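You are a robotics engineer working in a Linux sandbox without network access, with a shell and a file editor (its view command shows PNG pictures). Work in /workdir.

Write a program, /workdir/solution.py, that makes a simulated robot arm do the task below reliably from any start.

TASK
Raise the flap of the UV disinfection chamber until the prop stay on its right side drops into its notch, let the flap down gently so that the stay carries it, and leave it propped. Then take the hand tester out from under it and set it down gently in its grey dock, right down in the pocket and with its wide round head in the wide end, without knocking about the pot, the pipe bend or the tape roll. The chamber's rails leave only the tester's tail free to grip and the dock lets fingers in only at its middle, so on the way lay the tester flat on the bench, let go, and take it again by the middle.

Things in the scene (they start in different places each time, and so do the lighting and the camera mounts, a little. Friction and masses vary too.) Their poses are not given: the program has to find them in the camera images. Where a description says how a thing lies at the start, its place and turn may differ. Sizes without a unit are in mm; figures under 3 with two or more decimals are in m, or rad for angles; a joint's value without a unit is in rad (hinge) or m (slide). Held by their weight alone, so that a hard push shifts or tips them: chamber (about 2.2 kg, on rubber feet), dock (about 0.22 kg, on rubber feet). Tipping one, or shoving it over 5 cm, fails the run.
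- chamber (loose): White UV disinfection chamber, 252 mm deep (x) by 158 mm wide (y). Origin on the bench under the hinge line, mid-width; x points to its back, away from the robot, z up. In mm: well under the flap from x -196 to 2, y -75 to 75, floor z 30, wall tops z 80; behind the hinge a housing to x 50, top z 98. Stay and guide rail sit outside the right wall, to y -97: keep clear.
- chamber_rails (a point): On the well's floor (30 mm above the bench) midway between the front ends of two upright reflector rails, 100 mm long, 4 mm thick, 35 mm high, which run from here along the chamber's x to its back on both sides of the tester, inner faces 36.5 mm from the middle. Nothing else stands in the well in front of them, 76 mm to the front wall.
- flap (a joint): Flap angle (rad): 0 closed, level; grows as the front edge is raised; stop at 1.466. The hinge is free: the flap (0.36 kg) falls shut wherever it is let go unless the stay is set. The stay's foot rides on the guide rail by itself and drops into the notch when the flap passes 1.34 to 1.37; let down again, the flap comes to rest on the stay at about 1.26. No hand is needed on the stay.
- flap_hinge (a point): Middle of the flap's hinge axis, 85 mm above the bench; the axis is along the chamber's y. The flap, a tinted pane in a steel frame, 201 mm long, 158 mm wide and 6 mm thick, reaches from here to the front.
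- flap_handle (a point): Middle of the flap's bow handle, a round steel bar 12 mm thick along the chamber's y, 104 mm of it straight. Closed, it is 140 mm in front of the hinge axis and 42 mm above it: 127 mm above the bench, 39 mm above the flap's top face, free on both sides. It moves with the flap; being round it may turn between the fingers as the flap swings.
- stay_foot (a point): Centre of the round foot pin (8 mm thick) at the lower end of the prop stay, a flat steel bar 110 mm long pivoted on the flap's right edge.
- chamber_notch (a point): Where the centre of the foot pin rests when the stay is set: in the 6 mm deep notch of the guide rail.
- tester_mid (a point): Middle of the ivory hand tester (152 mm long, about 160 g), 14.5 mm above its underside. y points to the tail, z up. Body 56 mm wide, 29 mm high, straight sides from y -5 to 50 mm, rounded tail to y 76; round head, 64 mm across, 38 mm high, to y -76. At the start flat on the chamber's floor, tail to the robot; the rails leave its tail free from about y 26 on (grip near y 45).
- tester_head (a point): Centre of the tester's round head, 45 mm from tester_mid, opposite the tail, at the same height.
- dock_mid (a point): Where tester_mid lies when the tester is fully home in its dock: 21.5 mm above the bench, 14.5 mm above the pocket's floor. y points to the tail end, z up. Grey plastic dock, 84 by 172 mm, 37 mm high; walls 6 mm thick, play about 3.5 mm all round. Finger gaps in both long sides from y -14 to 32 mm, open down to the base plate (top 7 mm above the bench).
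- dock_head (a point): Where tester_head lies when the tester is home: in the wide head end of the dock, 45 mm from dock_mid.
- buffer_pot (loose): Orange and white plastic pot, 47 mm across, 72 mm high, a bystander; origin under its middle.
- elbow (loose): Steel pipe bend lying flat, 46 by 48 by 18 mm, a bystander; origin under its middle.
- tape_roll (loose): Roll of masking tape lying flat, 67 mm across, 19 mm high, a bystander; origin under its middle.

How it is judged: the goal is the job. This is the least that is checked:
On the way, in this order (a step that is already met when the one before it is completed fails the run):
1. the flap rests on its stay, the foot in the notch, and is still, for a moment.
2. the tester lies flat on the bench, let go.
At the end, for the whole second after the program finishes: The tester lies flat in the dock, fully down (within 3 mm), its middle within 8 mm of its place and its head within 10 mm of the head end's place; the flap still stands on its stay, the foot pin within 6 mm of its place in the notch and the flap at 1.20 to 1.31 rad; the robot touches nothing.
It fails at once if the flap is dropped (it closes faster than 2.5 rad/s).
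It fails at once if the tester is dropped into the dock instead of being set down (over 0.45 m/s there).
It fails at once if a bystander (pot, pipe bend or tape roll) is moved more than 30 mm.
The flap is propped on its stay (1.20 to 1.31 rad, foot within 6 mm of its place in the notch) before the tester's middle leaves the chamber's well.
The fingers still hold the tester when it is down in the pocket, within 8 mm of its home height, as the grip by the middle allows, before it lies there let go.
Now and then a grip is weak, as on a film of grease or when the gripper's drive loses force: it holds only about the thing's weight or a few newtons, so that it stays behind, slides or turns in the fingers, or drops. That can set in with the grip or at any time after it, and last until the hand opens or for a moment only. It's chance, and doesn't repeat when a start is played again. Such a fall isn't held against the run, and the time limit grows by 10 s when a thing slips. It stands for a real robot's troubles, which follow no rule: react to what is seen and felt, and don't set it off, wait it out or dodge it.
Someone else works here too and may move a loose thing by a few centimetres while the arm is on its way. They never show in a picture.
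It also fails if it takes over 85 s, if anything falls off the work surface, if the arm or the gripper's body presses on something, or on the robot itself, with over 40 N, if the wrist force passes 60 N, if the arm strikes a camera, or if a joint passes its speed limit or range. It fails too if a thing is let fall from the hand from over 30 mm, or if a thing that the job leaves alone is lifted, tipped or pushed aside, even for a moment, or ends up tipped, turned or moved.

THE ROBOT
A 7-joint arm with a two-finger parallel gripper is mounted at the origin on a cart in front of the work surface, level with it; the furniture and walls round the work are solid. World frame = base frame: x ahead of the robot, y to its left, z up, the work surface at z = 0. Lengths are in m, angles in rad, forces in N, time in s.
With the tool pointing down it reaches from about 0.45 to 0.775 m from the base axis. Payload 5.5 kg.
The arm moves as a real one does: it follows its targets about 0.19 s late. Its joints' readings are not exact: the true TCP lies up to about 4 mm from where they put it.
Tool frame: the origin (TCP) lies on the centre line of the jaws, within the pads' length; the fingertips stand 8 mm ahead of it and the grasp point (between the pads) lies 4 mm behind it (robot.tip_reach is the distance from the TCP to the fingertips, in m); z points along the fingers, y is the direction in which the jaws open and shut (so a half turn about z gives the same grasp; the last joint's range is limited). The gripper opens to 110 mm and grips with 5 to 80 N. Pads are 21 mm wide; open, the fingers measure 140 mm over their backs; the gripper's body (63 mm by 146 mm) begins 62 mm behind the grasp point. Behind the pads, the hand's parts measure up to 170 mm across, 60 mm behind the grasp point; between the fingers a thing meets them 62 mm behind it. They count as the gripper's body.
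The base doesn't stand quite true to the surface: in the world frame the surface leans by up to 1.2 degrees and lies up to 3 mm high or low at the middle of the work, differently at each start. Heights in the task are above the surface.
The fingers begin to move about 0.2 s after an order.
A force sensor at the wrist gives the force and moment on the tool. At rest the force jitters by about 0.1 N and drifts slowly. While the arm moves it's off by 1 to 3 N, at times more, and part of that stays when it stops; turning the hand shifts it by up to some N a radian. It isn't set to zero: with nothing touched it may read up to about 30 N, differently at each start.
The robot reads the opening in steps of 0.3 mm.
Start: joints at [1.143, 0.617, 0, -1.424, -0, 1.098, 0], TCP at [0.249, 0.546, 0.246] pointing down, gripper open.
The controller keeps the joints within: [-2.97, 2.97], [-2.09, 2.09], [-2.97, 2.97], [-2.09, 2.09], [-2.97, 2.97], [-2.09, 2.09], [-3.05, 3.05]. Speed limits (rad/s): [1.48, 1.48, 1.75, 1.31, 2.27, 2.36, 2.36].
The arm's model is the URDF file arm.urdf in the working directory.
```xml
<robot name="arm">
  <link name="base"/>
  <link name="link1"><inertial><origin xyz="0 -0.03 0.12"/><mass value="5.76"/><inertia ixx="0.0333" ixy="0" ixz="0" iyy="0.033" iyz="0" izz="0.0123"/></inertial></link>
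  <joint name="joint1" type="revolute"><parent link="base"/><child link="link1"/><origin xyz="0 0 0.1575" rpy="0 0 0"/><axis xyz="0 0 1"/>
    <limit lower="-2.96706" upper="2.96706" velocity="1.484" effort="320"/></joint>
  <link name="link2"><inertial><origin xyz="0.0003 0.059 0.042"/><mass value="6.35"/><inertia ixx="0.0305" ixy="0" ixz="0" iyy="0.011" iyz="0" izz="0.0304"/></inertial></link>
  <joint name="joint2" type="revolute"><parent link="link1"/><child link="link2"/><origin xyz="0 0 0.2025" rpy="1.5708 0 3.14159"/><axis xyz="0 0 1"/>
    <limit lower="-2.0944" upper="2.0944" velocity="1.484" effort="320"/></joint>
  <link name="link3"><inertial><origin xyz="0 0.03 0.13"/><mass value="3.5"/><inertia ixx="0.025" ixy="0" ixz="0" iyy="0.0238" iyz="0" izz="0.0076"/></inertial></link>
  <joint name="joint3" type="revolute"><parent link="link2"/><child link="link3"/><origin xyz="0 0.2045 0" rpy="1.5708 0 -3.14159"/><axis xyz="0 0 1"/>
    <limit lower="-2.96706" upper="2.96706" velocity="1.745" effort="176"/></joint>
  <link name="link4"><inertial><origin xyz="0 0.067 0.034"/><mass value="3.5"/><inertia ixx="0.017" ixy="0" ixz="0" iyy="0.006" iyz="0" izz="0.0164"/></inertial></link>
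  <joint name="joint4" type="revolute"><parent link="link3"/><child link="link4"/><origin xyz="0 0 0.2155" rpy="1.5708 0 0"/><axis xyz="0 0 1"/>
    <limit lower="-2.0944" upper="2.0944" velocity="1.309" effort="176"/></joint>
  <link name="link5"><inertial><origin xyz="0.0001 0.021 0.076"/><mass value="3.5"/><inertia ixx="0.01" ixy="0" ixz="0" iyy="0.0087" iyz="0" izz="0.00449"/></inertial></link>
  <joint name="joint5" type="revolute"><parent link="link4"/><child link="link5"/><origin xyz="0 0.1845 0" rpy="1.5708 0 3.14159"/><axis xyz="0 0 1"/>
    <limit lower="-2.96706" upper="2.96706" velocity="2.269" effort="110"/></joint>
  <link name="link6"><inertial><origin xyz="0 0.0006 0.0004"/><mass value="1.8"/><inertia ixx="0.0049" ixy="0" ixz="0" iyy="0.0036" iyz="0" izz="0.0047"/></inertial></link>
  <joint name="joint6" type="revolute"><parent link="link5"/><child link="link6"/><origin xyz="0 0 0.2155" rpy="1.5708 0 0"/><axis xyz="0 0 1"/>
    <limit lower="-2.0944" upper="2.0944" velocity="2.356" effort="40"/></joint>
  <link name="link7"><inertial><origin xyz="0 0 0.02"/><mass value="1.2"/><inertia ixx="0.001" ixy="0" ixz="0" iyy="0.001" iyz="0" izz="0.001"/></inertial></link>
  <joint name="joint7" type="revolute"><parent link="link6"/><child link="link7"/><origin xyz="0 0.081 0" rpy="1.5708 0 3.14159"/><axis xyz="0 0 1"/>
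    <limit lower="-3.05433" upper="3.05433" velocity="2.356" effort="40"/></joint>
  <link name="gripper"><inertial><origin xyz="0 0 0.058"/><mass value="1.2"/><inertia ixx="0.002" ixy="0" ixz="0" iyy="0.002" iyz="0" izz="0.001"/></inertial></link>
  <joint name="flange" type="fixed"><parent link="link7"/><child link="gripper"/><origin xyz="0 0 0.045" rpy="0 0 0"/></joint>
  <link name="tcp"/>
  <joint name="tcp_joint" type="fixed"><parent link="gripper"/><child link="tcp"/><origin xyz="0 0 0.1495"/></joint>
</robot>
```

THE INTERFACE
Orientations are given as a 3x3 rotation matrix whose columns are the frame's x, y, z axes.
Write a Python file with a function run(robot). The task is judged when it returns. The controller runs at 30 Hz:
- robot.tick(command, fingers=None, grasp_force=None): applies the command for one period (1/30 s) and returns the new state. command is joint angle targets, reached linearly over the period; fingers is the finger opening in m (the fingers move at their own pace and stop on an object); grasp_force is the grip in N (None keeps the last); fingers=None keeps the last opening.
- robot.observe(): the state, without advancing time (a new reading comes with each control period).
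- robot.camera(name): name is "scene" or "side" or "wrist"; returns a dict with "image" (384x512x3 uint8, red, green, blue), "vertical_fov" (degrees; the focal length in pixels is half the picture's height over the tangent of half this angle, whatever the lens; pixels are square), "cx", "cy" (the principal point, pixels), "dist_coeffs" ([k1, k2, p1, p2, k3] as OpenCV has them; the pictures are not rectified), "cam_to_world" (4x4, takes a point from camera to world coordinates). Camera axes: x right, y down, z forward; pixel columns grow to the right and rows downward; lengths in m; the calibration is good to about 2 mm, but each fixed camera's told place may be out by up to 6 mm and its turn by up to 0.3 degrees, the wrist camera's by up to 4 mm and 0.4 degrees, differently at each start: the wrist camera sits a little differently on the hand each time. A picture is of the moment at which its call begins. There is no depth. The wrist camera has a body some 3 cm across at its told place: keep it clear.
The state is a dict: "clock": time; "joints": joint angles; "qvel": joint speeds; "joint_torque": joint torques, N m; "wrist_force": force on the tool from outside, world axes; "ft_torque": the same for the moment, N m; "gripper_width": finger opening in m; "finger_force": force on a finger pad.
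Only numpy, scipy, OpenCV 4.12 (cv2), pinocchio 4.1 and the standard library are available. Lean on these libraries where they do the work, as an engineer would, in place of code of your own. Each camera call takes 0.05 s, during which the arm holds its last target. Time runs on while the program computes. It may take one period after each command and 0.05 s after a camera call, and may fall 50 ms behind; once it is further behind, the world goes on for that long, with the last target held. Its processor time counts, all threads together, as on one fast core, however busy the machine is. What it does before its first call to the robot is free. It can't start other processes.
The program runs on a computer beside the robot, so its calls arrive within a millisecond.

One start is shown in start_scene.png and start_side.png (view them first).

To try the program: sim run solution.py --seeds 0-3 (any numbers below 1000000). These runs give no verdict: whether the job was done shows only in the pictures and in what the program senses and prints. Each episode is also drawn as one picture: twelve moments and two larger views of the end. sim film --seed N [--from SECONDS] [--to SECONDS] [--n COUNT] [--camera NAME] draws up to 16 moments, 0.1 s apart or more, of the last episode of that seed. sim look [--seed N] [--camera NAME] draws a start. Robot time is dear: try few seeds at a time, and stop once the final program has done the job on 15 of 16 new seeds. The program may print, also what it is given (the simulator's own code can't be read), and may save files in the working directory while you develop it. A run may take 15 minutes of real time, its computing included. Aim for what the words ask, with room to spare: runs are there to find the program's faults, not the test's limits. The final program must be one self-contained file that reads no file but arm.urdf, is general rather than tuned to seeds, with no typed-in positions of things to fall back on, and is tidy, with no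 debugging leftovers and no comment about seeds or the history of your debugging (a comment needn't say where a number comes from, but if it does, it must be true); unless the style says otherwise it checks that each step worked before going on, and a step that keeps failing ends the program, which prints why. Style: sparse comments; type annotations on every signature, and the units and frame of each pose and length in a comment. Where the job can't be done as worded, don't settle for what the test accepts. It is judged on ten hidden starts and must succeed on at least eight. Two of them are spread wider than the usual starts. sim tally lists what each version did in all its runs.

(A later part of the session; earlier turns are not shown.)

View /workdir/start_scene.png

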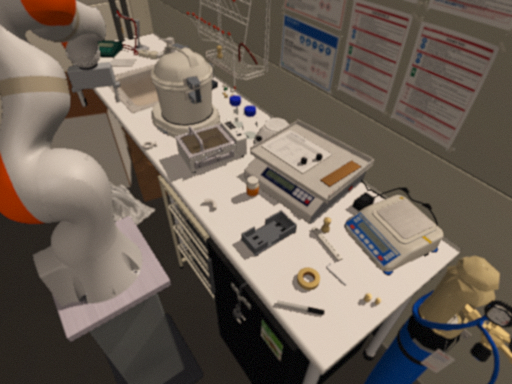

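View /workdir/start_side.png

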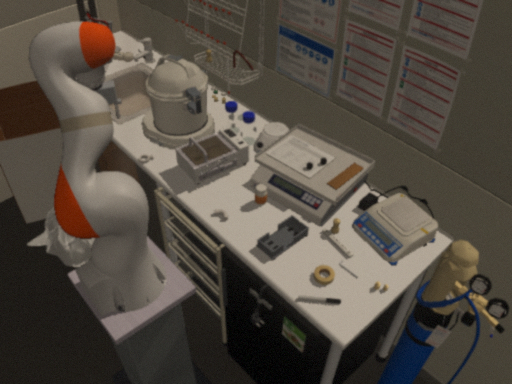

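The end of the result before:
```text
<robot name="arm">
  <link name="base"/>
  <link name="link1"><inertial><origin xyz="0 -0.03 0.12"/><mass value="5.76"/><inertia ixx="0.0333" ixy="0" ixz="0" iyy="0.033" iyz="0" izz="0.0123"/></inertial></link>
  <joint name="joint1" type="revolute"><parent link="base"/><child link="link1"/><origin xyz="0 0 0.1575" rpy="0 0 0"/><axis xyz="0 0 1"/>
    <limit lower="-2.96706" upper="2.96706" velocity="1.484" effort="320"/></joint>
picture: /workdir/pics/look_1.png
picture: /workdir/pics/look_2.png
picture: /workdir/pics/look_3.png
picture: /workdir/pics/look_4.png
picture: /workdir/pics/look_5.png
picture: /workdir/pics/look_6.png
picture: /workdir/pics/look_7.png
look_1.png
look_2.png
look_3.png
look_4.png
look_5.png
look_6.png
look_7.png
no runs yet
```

```bash
cd /workdir; python3 -c "
import cv2,numpy as np
im=[cv2.imread(f'pics/look_{i}.png') for i in range(1,8)]
print([i.shape for i in im])
cv2.imwrite('m.png',np.vstack([np.hstack(im[0:3]),np.hstack(im[3:6])]))
"
```

View /workdir/m.png

View /workdir/pics/look_7.png

```text
[(384, 512, 3), (384, 512, 3), (384, 512, 3), (384, 512, 3), (384, 512, 3), (384, 512, 3), (384, 512, 3)]
```

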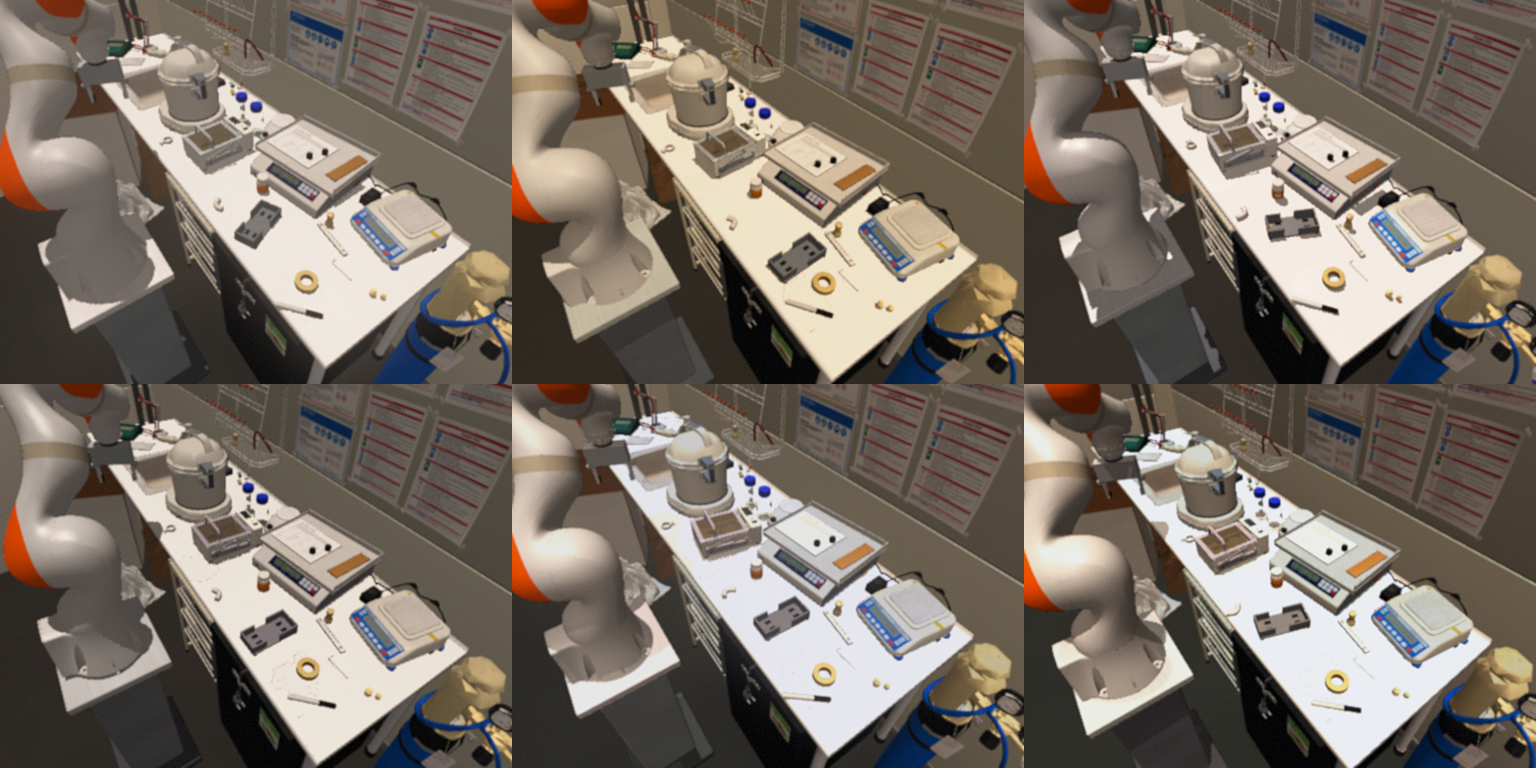

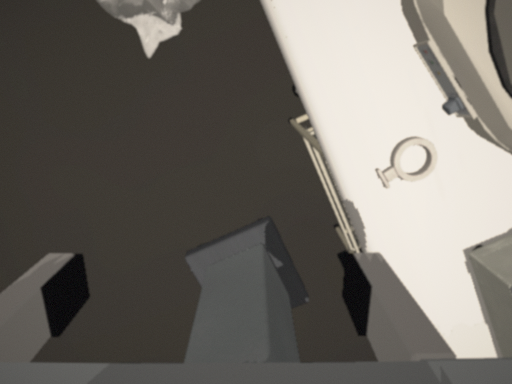

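```bash
cd /workdir; mkdir -p dev data; cat > dev/p0.py <<'E'
import numpy as np, pickle, pinocchio as pin
def run(robot):
    np.set_printoptions(precision=4,suppress=True)
    s=robot.observe(); print(s); print(robot.tip_reach, dir(robot))
    m=pin.buildModelFromUrdf('arm.urdf'); d=m.createData()
    pin.framesForwardKinematics(m,d,np.array(s['joints'])); T=d.oMf[m.getFrameId('tcp')].homogeneous
    print(T)
    out={}
    for n in ('scene','side','wrist'):
        c=robot.camera(n); out[n]=c
        print(n,{k:v for k,v in c.items() if k!='image'})
    print(np.linalg.inv(T)@np.array(c['cam_to_world']))
    pickle.dump(out,open('data/p0.pkl','wb'))
E
sim run dev/p0.py --seeds 0; ls data pics
```

```text
seed 0: ran (1.45 s)
  peaks (forces smoothed over 0.04 s; joint_speed as a share of its limit): {'wrist_N': 0.03, 'joint_speed': 0.0}
  printed:
    {'clock': 0.0, 'joints': array([ 1.143 ,  0.6173,  0.    , -1.4244, -0.    ,  1.0983,  0.    ]), 'qvel': array([-0.0018, -0.0009, -0.0016,  0.    ,  0.001 ,  0.0035,  0.0004]), 'joint_torque': array([ -0.3379, -60.6416,  -0.6643,  24.5951,  -0.6609,   0.0135,
             0.0179]), 'wrist_force': array([  4.7436,   8.9291, -14.9442]), 'ft_torque': array([ 0.3936, -0.0513,  0.0921]), 'finger_force': 0.0, 'gripper_width': 0.11049}
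    0.008 ['Unreachable', '__class__', '__delattr__', '__dict__', '__dir__', '__doc__', '__eq__', '__format__', '__ge__', '__getattribute__', '__getstate__', '__gt__', '__hash__', '__init__', '__init_subclass__', '__le__', '__lt__', '__module__', '__ne__', '__new__', '__reduce__', '__reduce_ex__', '__repr__', '__setattr__', '__sizeof__', '__str__', '__subclasshook__', '__weakref__', 'camera', 'observe', 'tick', 'tip_reach']
    [[-0.4149 -0.9099  0.0007  0.2489]
     [-0.9099  0.4149  0.0015  0.5459]
     [-0.0016  0.     -1.      0.2455]
     [ 0.      0.      0.      1.    ]]
    scene {'vertical_fov': 58.64763674847373, 'cx': 250.5391678985996, 'cy': 188.6926332346253, 'dist_coeffs': array([-0.0168,  0.    ,  0.    ,  0.    ,  0.    ]), 'cam_to_world': array([[ 0.8234, -0.4053,  0.3973,  0.0345],
           [-0.5666, -0.548 ,  0.6153, -0.7784],
           [-0.0317, -0.7317, -0.6809,  0.8789],
           [ 0.    ,  0.    ,  0.    ,  1.    ]])}
    side {'vertical_fov': 45.080920926908824, 'cx': 257.05381263623923, 'cy': 194.66025954139053, 'dist_coeffs': array([-0.1708,  0.    ,  0.    ,  0.    ,  0.    ]), 'cam_to_world': array([[ 0.7153, -0.4878,  0.5004, -0.2943],
           [-0.6983, -0.4718,  0.5383, -0.9242],
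           [-0.0265, -0.7345, -0.6781,  1.1715],
           [ 0.    ,  0.    ,  0.    ,  1.    ]])}
    wrist {'vertical_fov': 56.2701089235401, 'cx': 256.6082483025795, 'cy': 194.3631979239771, 'dist_coeffs': array([-0.0217,  0.    ,  0.    ,  0.    ,  0.    ]), 'cam_to_world': array([[ 0.9099, -0.3965, -0.1223,  0.2977],
           [-0.4149, -0.8694, -0.2682,  0.6082],
           [ 0.    ,  0.2947, -0.9556,  0.3723],
           [ 0.    ,  0.    ,  0.    ,  1.    ]])}
    [[ 0.      0.9551  0.2963 -0.0771]
     [-1.      0.      0.     -0.0185]
     [-0.     -0.2963  0.9551 -0.1266]
     [ 0.      0.      0.      1.    ]]
1 run
data:
p0.pkl

pics:
look_1.png
look_2.png
look_3.png
look_4.png
look_5.png
look_6.png
look_7.png
```

```bash
cd /workdir; cat > dev/u.py <<'E'
import numpy as np, cv2, pickle
np.set_printoptions(precision=4,suppress=True,linewidth=160)
def K(c):
    f=192/np.tan(np.radians(c['vertical_fov'])/2); return np.array([[f,0,c['cx']],[0,f,c['cy']],[0,0,1]])
def proj(c,P):
    T=np.linalg.inv(c['cam_to_world']); Q=np.asarray(P,float).reshape(-1,3)@T[:3,:3].T+T[:3,3]
    xy=Q[:,:2]/Q[:,2:]; r2=(xy**2).sum(1,keepdims=True); xy=xy*(1+c['dist_coeffs'][0]*r2)
    k=K(c); return xy*k[0,0]+k[:2,2]
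def ray(c,uv):
    p=cv2.undistortPoints(np.array(uv,float).reshape(-1,1,2),K(c),np.array(c['dist_coeffs'])).reshape(-1,2)
    return np.c_[p,np.ones(len(p))]@c['cam_to_world'][:3,:3].T
def back(c,uv,z=0):
    d=ray(c,uv); o=c['cam_to_world'][:3,3]; return o+d*((z-o[2])/d[:,2:])
def ortho(c,x0,x1,y0,y1,z,res):
    X,Y=np.meshgrid(np.arange(x1,x0,-res),np.arange(y1,y0,-res),indexing='ij')
    uv=proj(c,np.c_[X.ravel(),Y.ravel(),np.full(X.size,z)]).reshape(*X.shape,2).astype('f4')
    return cv2.remap(c['image'],uv,None,cv2.INTER_CUBIC)
def save(n,im): cv2.imwrite(n,np.ascontiguousarray(im[...,::-1]))
E
python3 -c "
from dev.u import *
o=pickle.load(open('data/p0.pkl','rb'))
ims=[]
for n in ('scene','side'):
    im=ortho(o[n],0.3,1.1,-0.6,0.7,0,0.0015)
    for x in np.arange(0.3,1.1,0.1): 
        r=int((1.1-x)/0.0015); cv2.line(im,(0,r),(2000,r),(255,0,0),1); cv2.putText(im,'%.1f'%x,(0,r),0,0.5,(255,255,0))
    for y in np.arange(-0.6,0.7,0.1): 
        r=int((0.7-y)/0.0015); cv2.line(im,(r,0),(r,2000),(255,0,0),1); cv2.putText(im,'%.1f'%y,(r,15),0,0.5,(255,255,0))
    ims.append(im)
save('m.png',np.vstack(ims))
save('m2.png',np.hstack([cv2.resize(o[n]['image'][20:260,50:330],None,fx=3.5,fy=3.5,interpolation=cv2.INTER_CUBIC) for n in ('scene','side')]))
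"
```

View /workdir/m.png

View /workdir/m2.png

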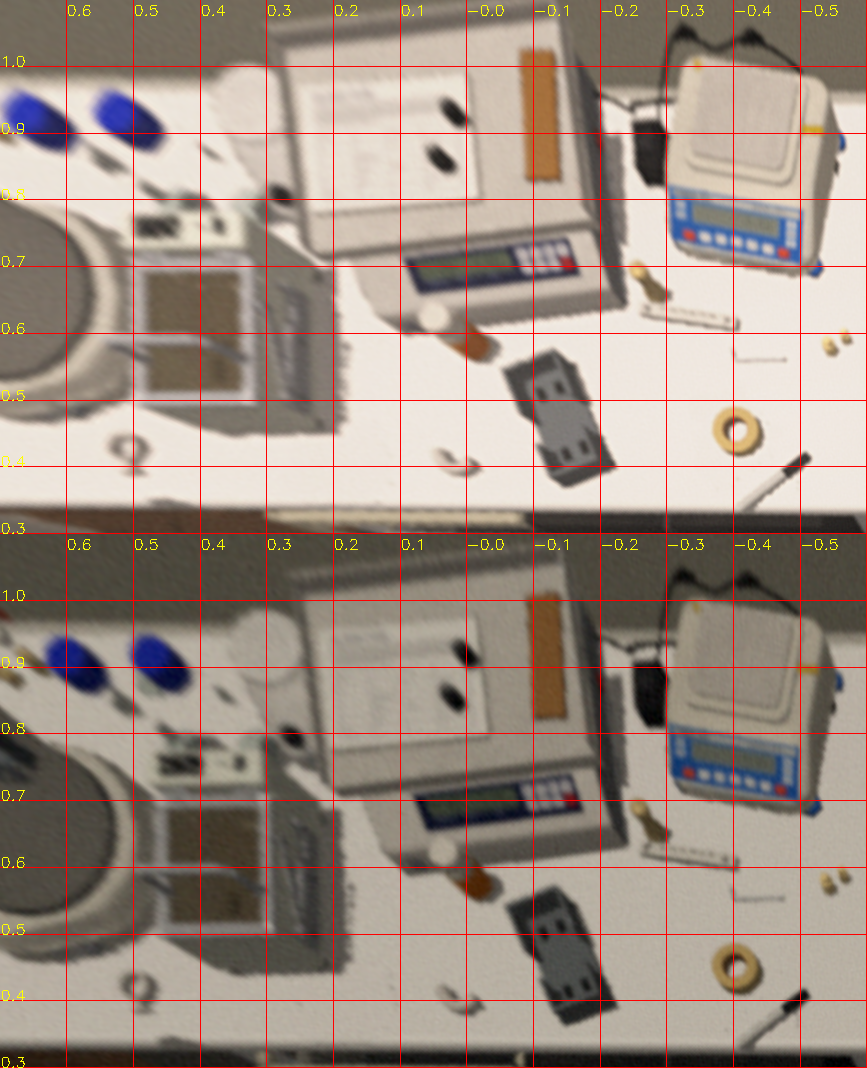

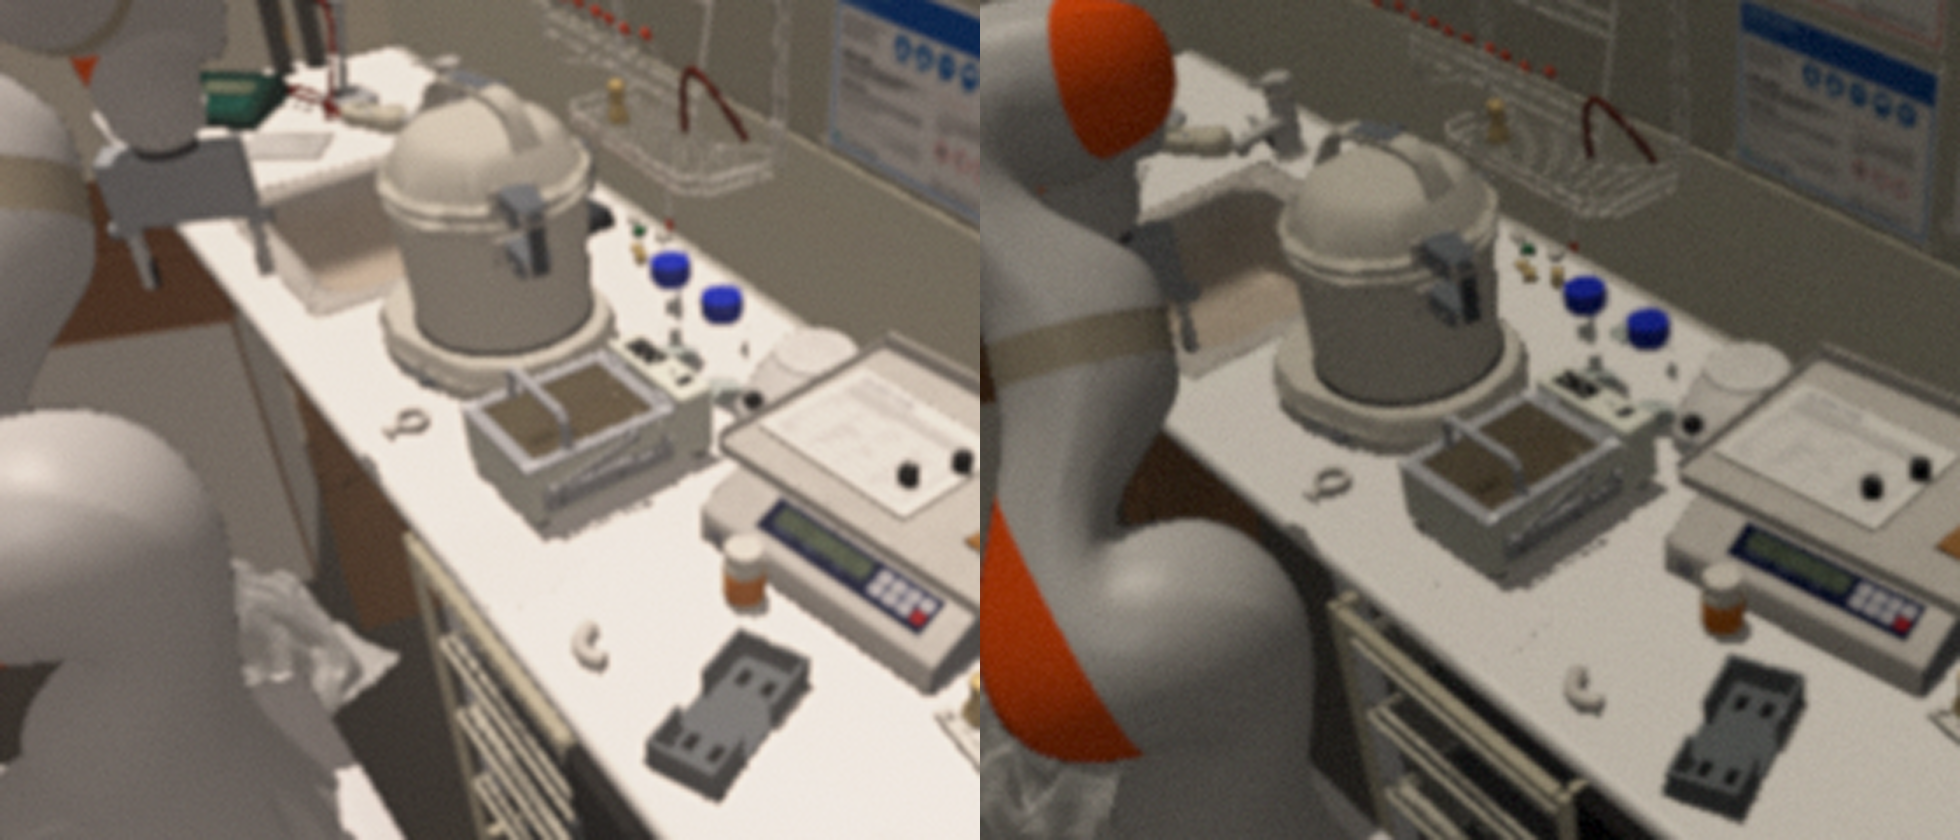

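```bash
cd /workdir; cat > dev/p1.py <<'E'
import numpy as np, pickle, pinocchio as pin
from scipy.spatial.transform import Rotation as Rot
m=pin.buildModelFromUrdf('arm.urdf'); d=m.createData(); F=m.getFrameId('tcp')
def fk(q):
    pin.framesForwardKinematics(m,d,q); return d.oMf[F].homogeneous.copy()
def ik(T,q):
    q=q.copy()
    for _ in range(100):
        C=fk(q); e=np.r_[T[:3,3]-C[:3,3],pin.log3(T[:3,:3]@C[:3,:3].T)]
        if np.abs(e).max()<1e-5: return q
        J=pin.computeFrameJacobian(m,d,q,F,pin.LOCAL_WORLD_ALIGNED); J[:,2]=0
        dq=J.T@np.linalg.solve(J@J.T+1e-5*np.eye(6),e); q+=dq*min(1,0.3/np.abs(dq).max())
    raise Exception('ik')
def pose(p,yaw,tilt=0):
    T=np.eye(4); T[:3,3]=p
    T[:3,:3]=Rot.from_euler('z',yaw,degrees=True).as_matrix()@np.diag([-1,1,-1])@Rot.from_euler('y',-tilt,degrees=True).as_matrix(); return T
def run(robot):
    s=robot.observe(); q=np.array(s['joints']); out=[]; log=[]
    def go(T,w=None):
        nonlocal q
        g=q.copy(); yaw=np.arctan2(-T[1,0],-T[0,0]); g[0]=np.arctan2(T[1,3],T[0,3]); g[6]=(g[0]-yaw+np.pi)%(2*np.pi)-np.pi
        q1=ik(T,g); assert (np.abs(q1)<m.upperPositionLimit-0.02).all(),q1
        n=int(max(0.7,1.9*np.max(np.abs(q1-q)/m.velocityLimit)/0.7)*30)
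        for i in range(1,n+16):
            u=min(1,i/n); c=q+(q1-q)*(10*u**3-15*u**4+6*u**5); s=robot.tick(c,w); log.append((c,s))
        q=q1
    def snap(n='wrist'):
        c=robot.camera(n); c['state']=robot.observe(); c['name']=n; out.append(c)
    snap('scene'); snap('side')
    go(pose([0.40,0.30,0.33],0)); snap()
    go(pose([0.50,0.28,0.30],0)); snap()
    go(pose([0.55,0.24,0.30],-90)); snap()
    go(pose([0.53,0.28,0.19],-90)); snap()
    go(pose([0.53,0.20,0.19],-90,20)); snap()
    go(pose([0.53,0.28,0.21],-170)); snap()
    go(pose([0.50,0.05,0.30],-90)); snap()
    go(pose([0.48,-0.13,0.30],-90)); snap()
    go(pose([0.48,-0.13,0.13],-90)); snap()
    go(pose([0.48,-0.13,0.13],0)); snap()
    go(pose([0.48,-0.13,0.13],90)); snap()
    go(pose([0.48,-0.13,0.13],160)); snap()
    go(pose([0.48,0.12,0.13],160),0.056); snap()
    go(pose([0.48,0.12,0.13],160),0.02); snap()
    go(pose([0.48,0.12,0.13],160),0.0); snap()
    go(pose([0.48,0.12,0.13],90),0.11); snap(); snap('scene'); snap('side')
    pickle.dump((out,log),open('data/p1.pkl','wb'))
E
sim run dev/p1.py --seeds 0
python3 -c "
from dev.u import *
o,log=pickle.load(open('data/p1.pkl','rb'))
im=[c['image'] for c in o[2:]]
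save('m.png',np.vstack([np.hstack(im[i:i+3]) for i in (0,3,6)]))
save('m2.png',np.vstack([np.hstack(im[i:i+3]) for i in (9,12,15)]))
"
```

View /workdir/m.png

View /workdir/m2.png

```text
seed 0: stopped at 12.29 s: the force at the wrist passed 60 N (12.29 s)
  peaks (forces smoothed over 0.04 s; joint_speed as a share of its limit): {'wrist_N': 60.6, 'joint_speed': 0.69}
seed 0 drawn, picture: /workdir/pics/film_2_0.png
1 run
Traceback (most recent call last):
  File "<string>", line 3, in <module>
    o,log=pickle.load(open('data/p1.pkl','rb'))
                      ~~~~^^^^^^^^^^^^^^^^^^^^
FileNotFoundError: [Errno 2] No such file or directory: 'data/p1.pkl'
```

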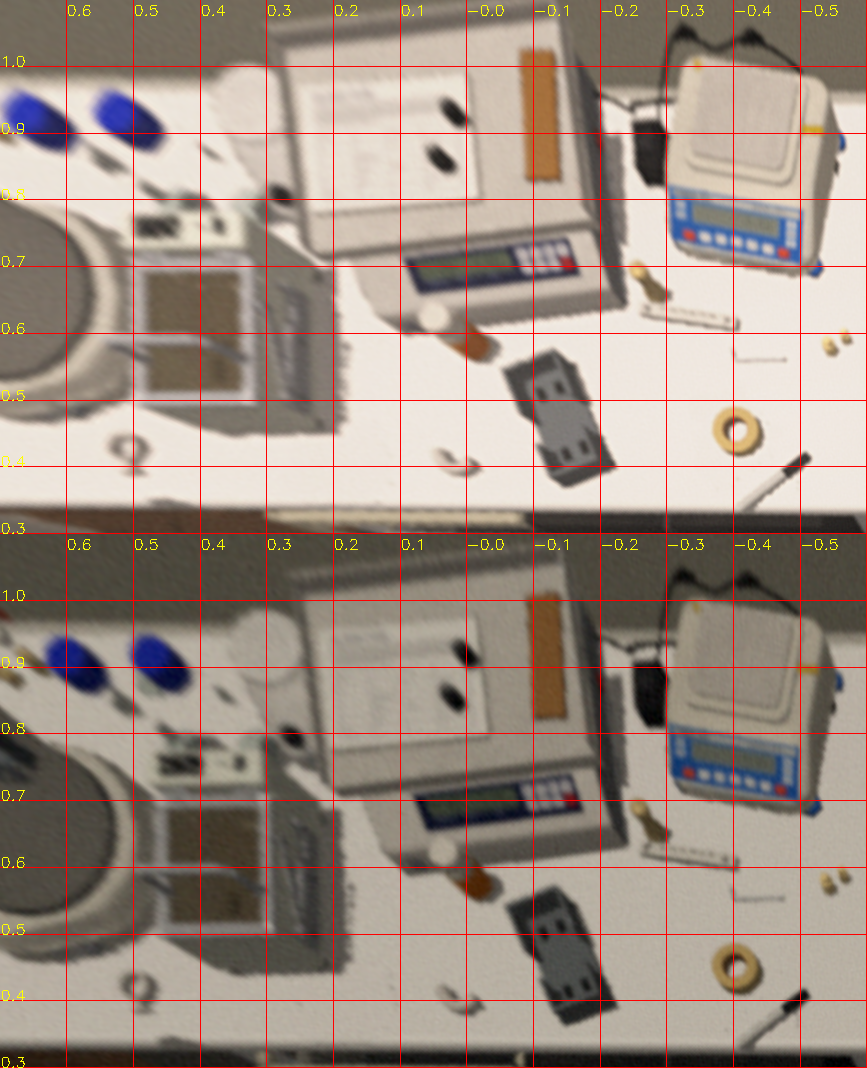

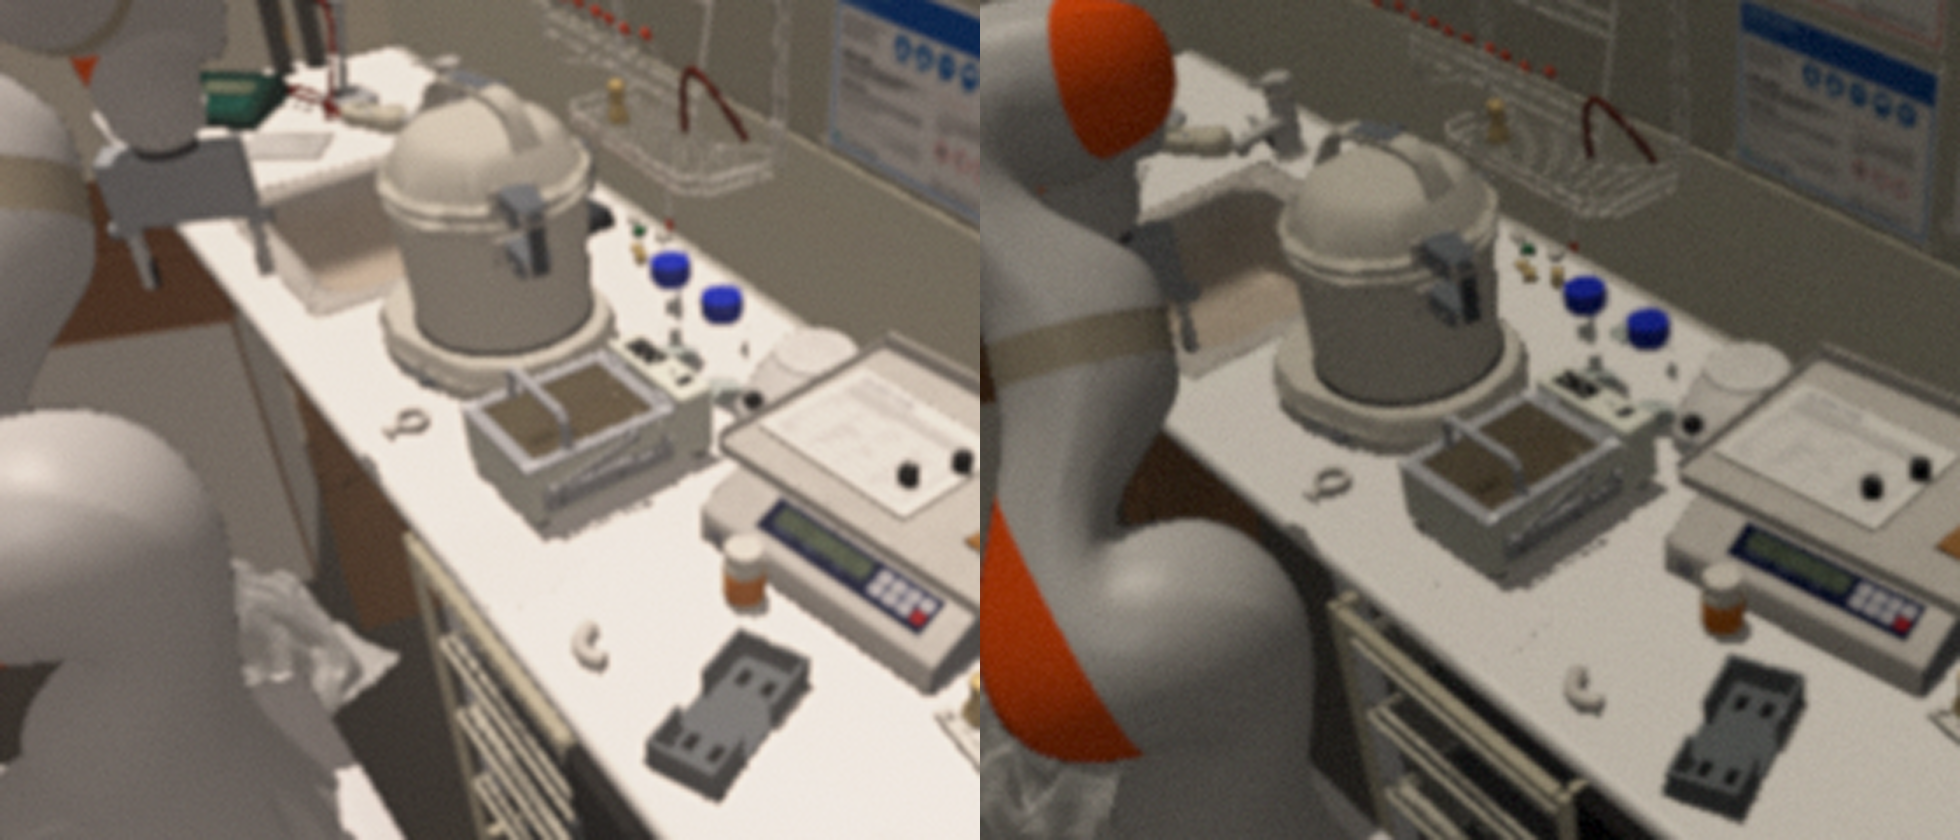

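View /workdir/pics/film_2_0.png

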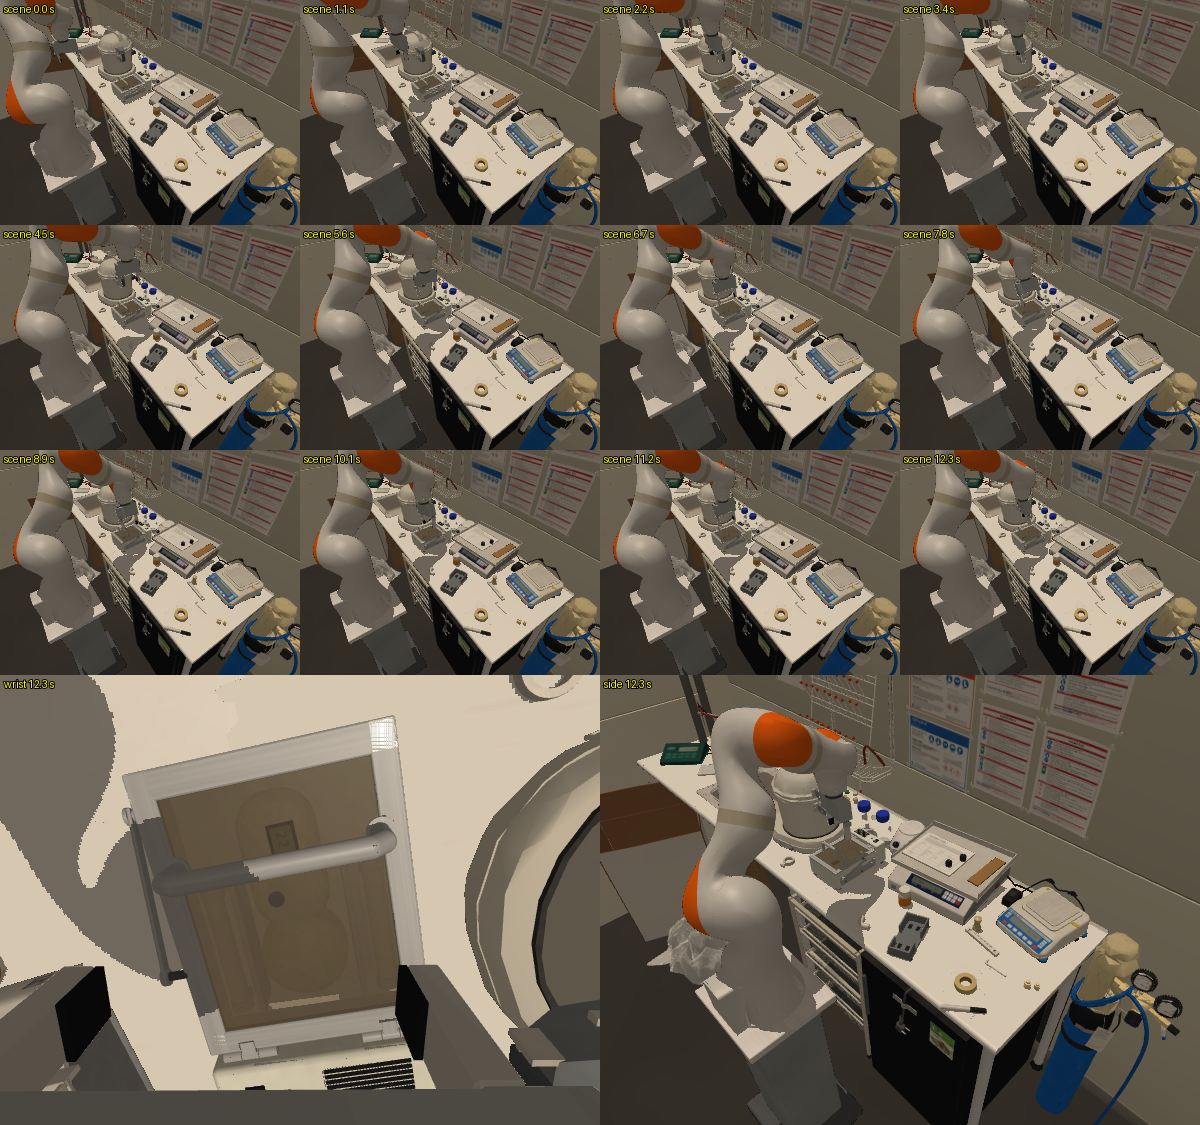

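```bash
cd /workdir; cat >> dev/u.py <<'E'
def tri(cs,uvs):
    A=np.zeros((3,3));b=np.zeros(3)
    for c,uv in zip(cs,uvs):
        d=ray(c,[uv])[0]; d/=np.linalg.norm(d); M=np.eye(3)-np.outer(d,d); A+=M; b+=M@c['cam_to_world'][:3,3]
    P=np.linalg.solve(A,b); return P,[float(np.linalg.norm(proj(c,P)[0]-uv).round(1)) for c,uv in zip(cs,uvs)]
E
python3 -c "
from dev.u import *
o=pickle.load(open('data/p0.pkl','rb'))
cs=[o['scene'],o['side']]
for a,b in [((520,200),(1445,252)),((540,272),(1468,318)),((505,88),(1400,148)),((455,75),(1365,130)),((520,375),(1455,422)),((548,515),(1500,520))]:
  print(tri(cs,[(50+a[0]/3.5,20+a[1]/3.5),(50+(b[0]-980)/3.5,20+b[1]/3.5)]))
"; sim film --seed 0 --from 11.5 --to 12.3 --n 4 --camera side;  sim film --seed 0 --from 2 --to 12.3 --n 12 --camera wrist
```

```text
(array([0.5673, 0.3917, 0.2936]), [1.8, 1.8])
(array([0.574 , 0.3767, 0.2109]), [1.3, 1.4])
(array([0.6269, 0.5345, 0.3561]), [3.7, 3.7])
(array([0.5699, 0.5219, 0.3953]), [1.4, 1.4])
(array([0.522 , 0.3565, 0.1036]), [0.9, 0.9])
(array([0.4784, 0.2297, 0.0259]), [5.3, 5.5])
picture: /workdir/pics/part_0_0.png
picture: /workdir/pics/part_1_0.png
```

View /workdir/pics/part_0_0.png

View /workdir/pics/part_1_0.png

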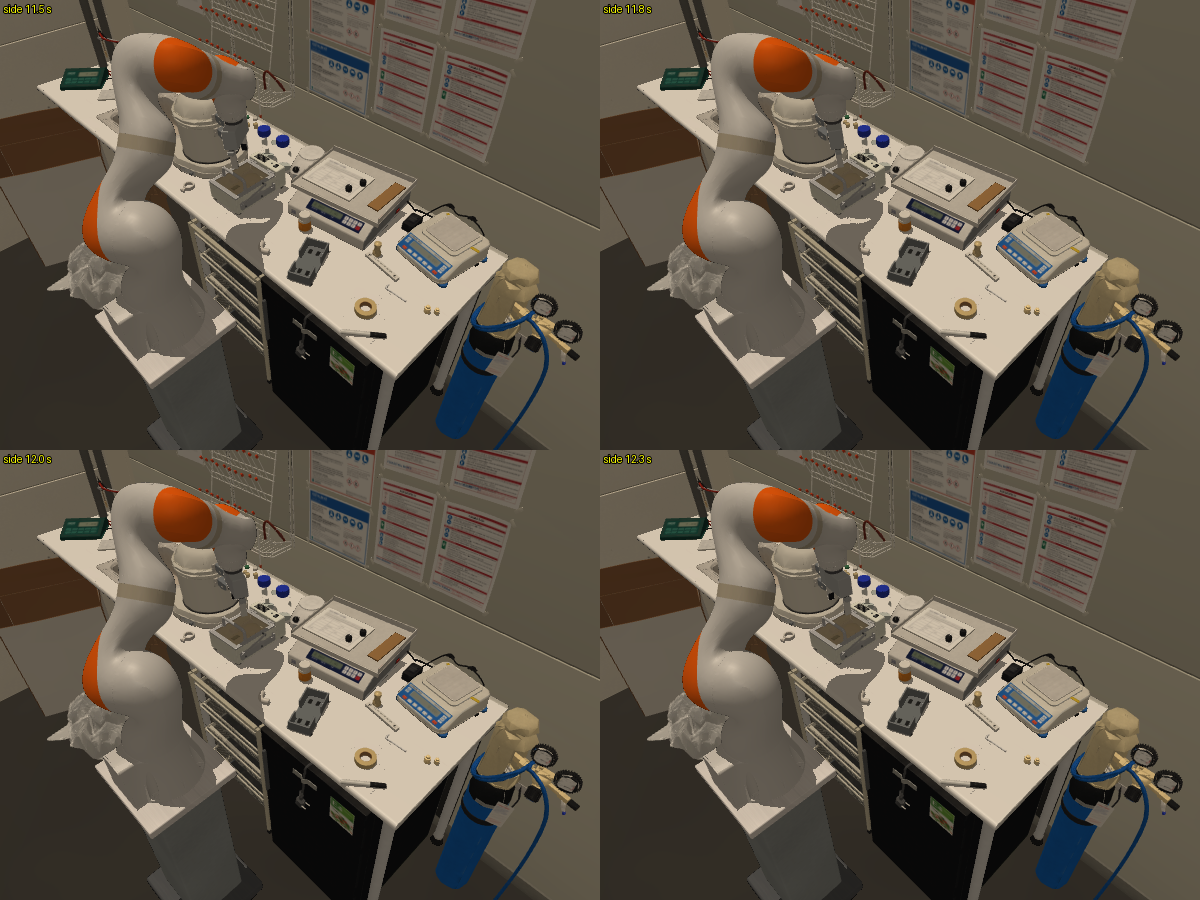

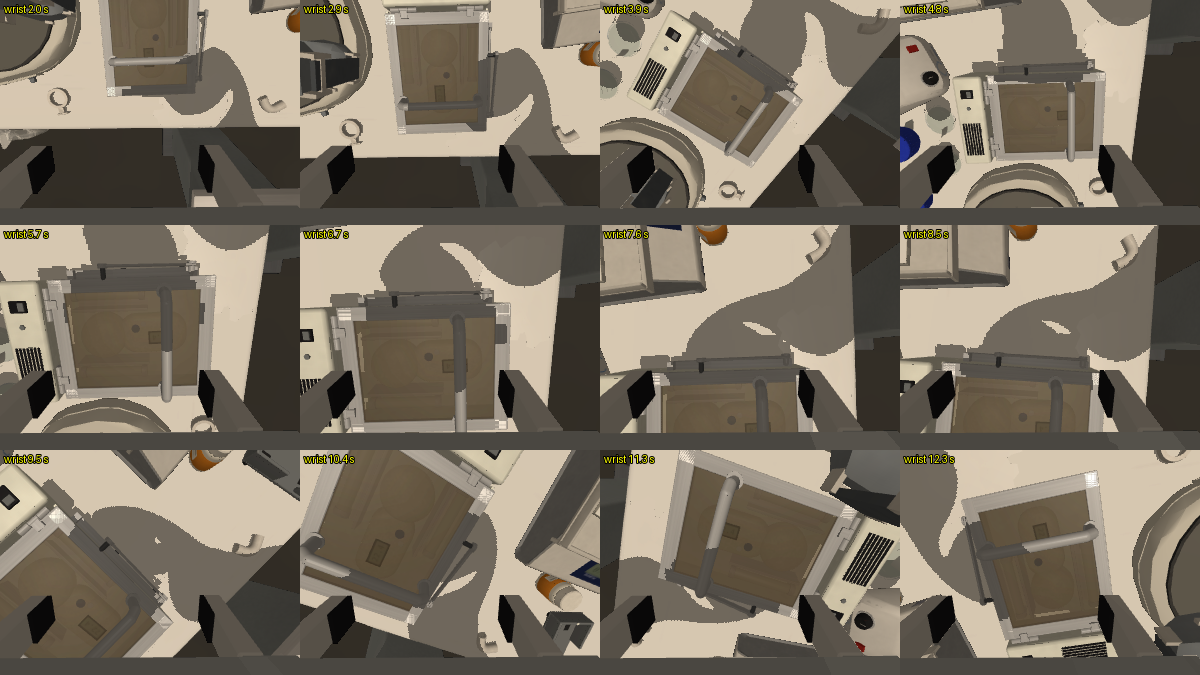

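```bash
cd /workdir; python3 - <<'E'
s=open('dev/p1.py').read()
a=s.index("    go(pose([0.40,0.30"); 
s=s[:a]+'''    go(pose([0.38,0.28,0.33],0)); snap()
    go(pose([0.50,0.24,0.32],0)); snap()
    go(pose([0.55,0.24,0.32],-90)); snap()
    go(pose([0.53,0.25,0.19],-90)); snap()
    go(pose([0.53,0.18,0.19],-90,-25)); snap()
    go(pose([0.45,0.18,0.25],-120,-20)); snap()
    go(pose([0.50,0.05,0.30],-90)); snap()
    go(pose([0.48,-0.13,0.30],-90)); snap()
    go(pose([0.48,-0.13,0.11],-90)); snap()
    go(pose([0.48,-0.13,0.11],0)); snap()
    go(pose([0.48,-0.13,0.11],90)); snap()
    go(pose([0.48,-0.13,0.11],150)); snap()
    go(pose([0.46,0.08,0.13],150),0.056); snap()
    go(pose([0.46,0.08,0.13],150),0.02); snap()
    go(pose([0.46,0.08,0.13],150),0.0); snap()
    go(pose([0.46,0.08,0.13],120),0.11); snap(); snap('scene'); snap('side')
'''
s=s.replace("out.append(c)","out.append(c)").replace("snap('scene'); snap('side')\n    go","snap('scene'); snap('side')\n    go")
s=s.replace("def run(robot):","out=[]; log=[]\ndef run(robot):\n    try: run2(robot)\n    finally: pickle.dump((out,log),open('data/p1.pkl','wb'))\ndef run2(robot):").replace("; out=[]; log=[]\n","\n")
open('dev/p1.py','w').write(s)
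E
sim run dev/p1.py --seeds 0
python3 -c "
from dev.u import *
o,log=pickle.load(open('data/p1.pkl','rb'))
im=[c['image'] for c in o[2:]]
save('m.png',np.vstack([np.hstack(im[i:i+3]) for i in (0,3,6)]))
save('m2.png',np.vstack([np.hstack(im[i:i+3]) for i in (9,12,15)]))
"
```

View /workdir/m.png

View /workdir/m2.png

```text
seed 0: ran (25.77 s)
  peaks (forces smoothed over 0.04 s; joint_speed as a share of its limit): {'wrist_N': 4.51, 'joint_speed': 0.67}
seed 0 drawn, picture: /workdir/pics/film_3_0.png
1 run
```

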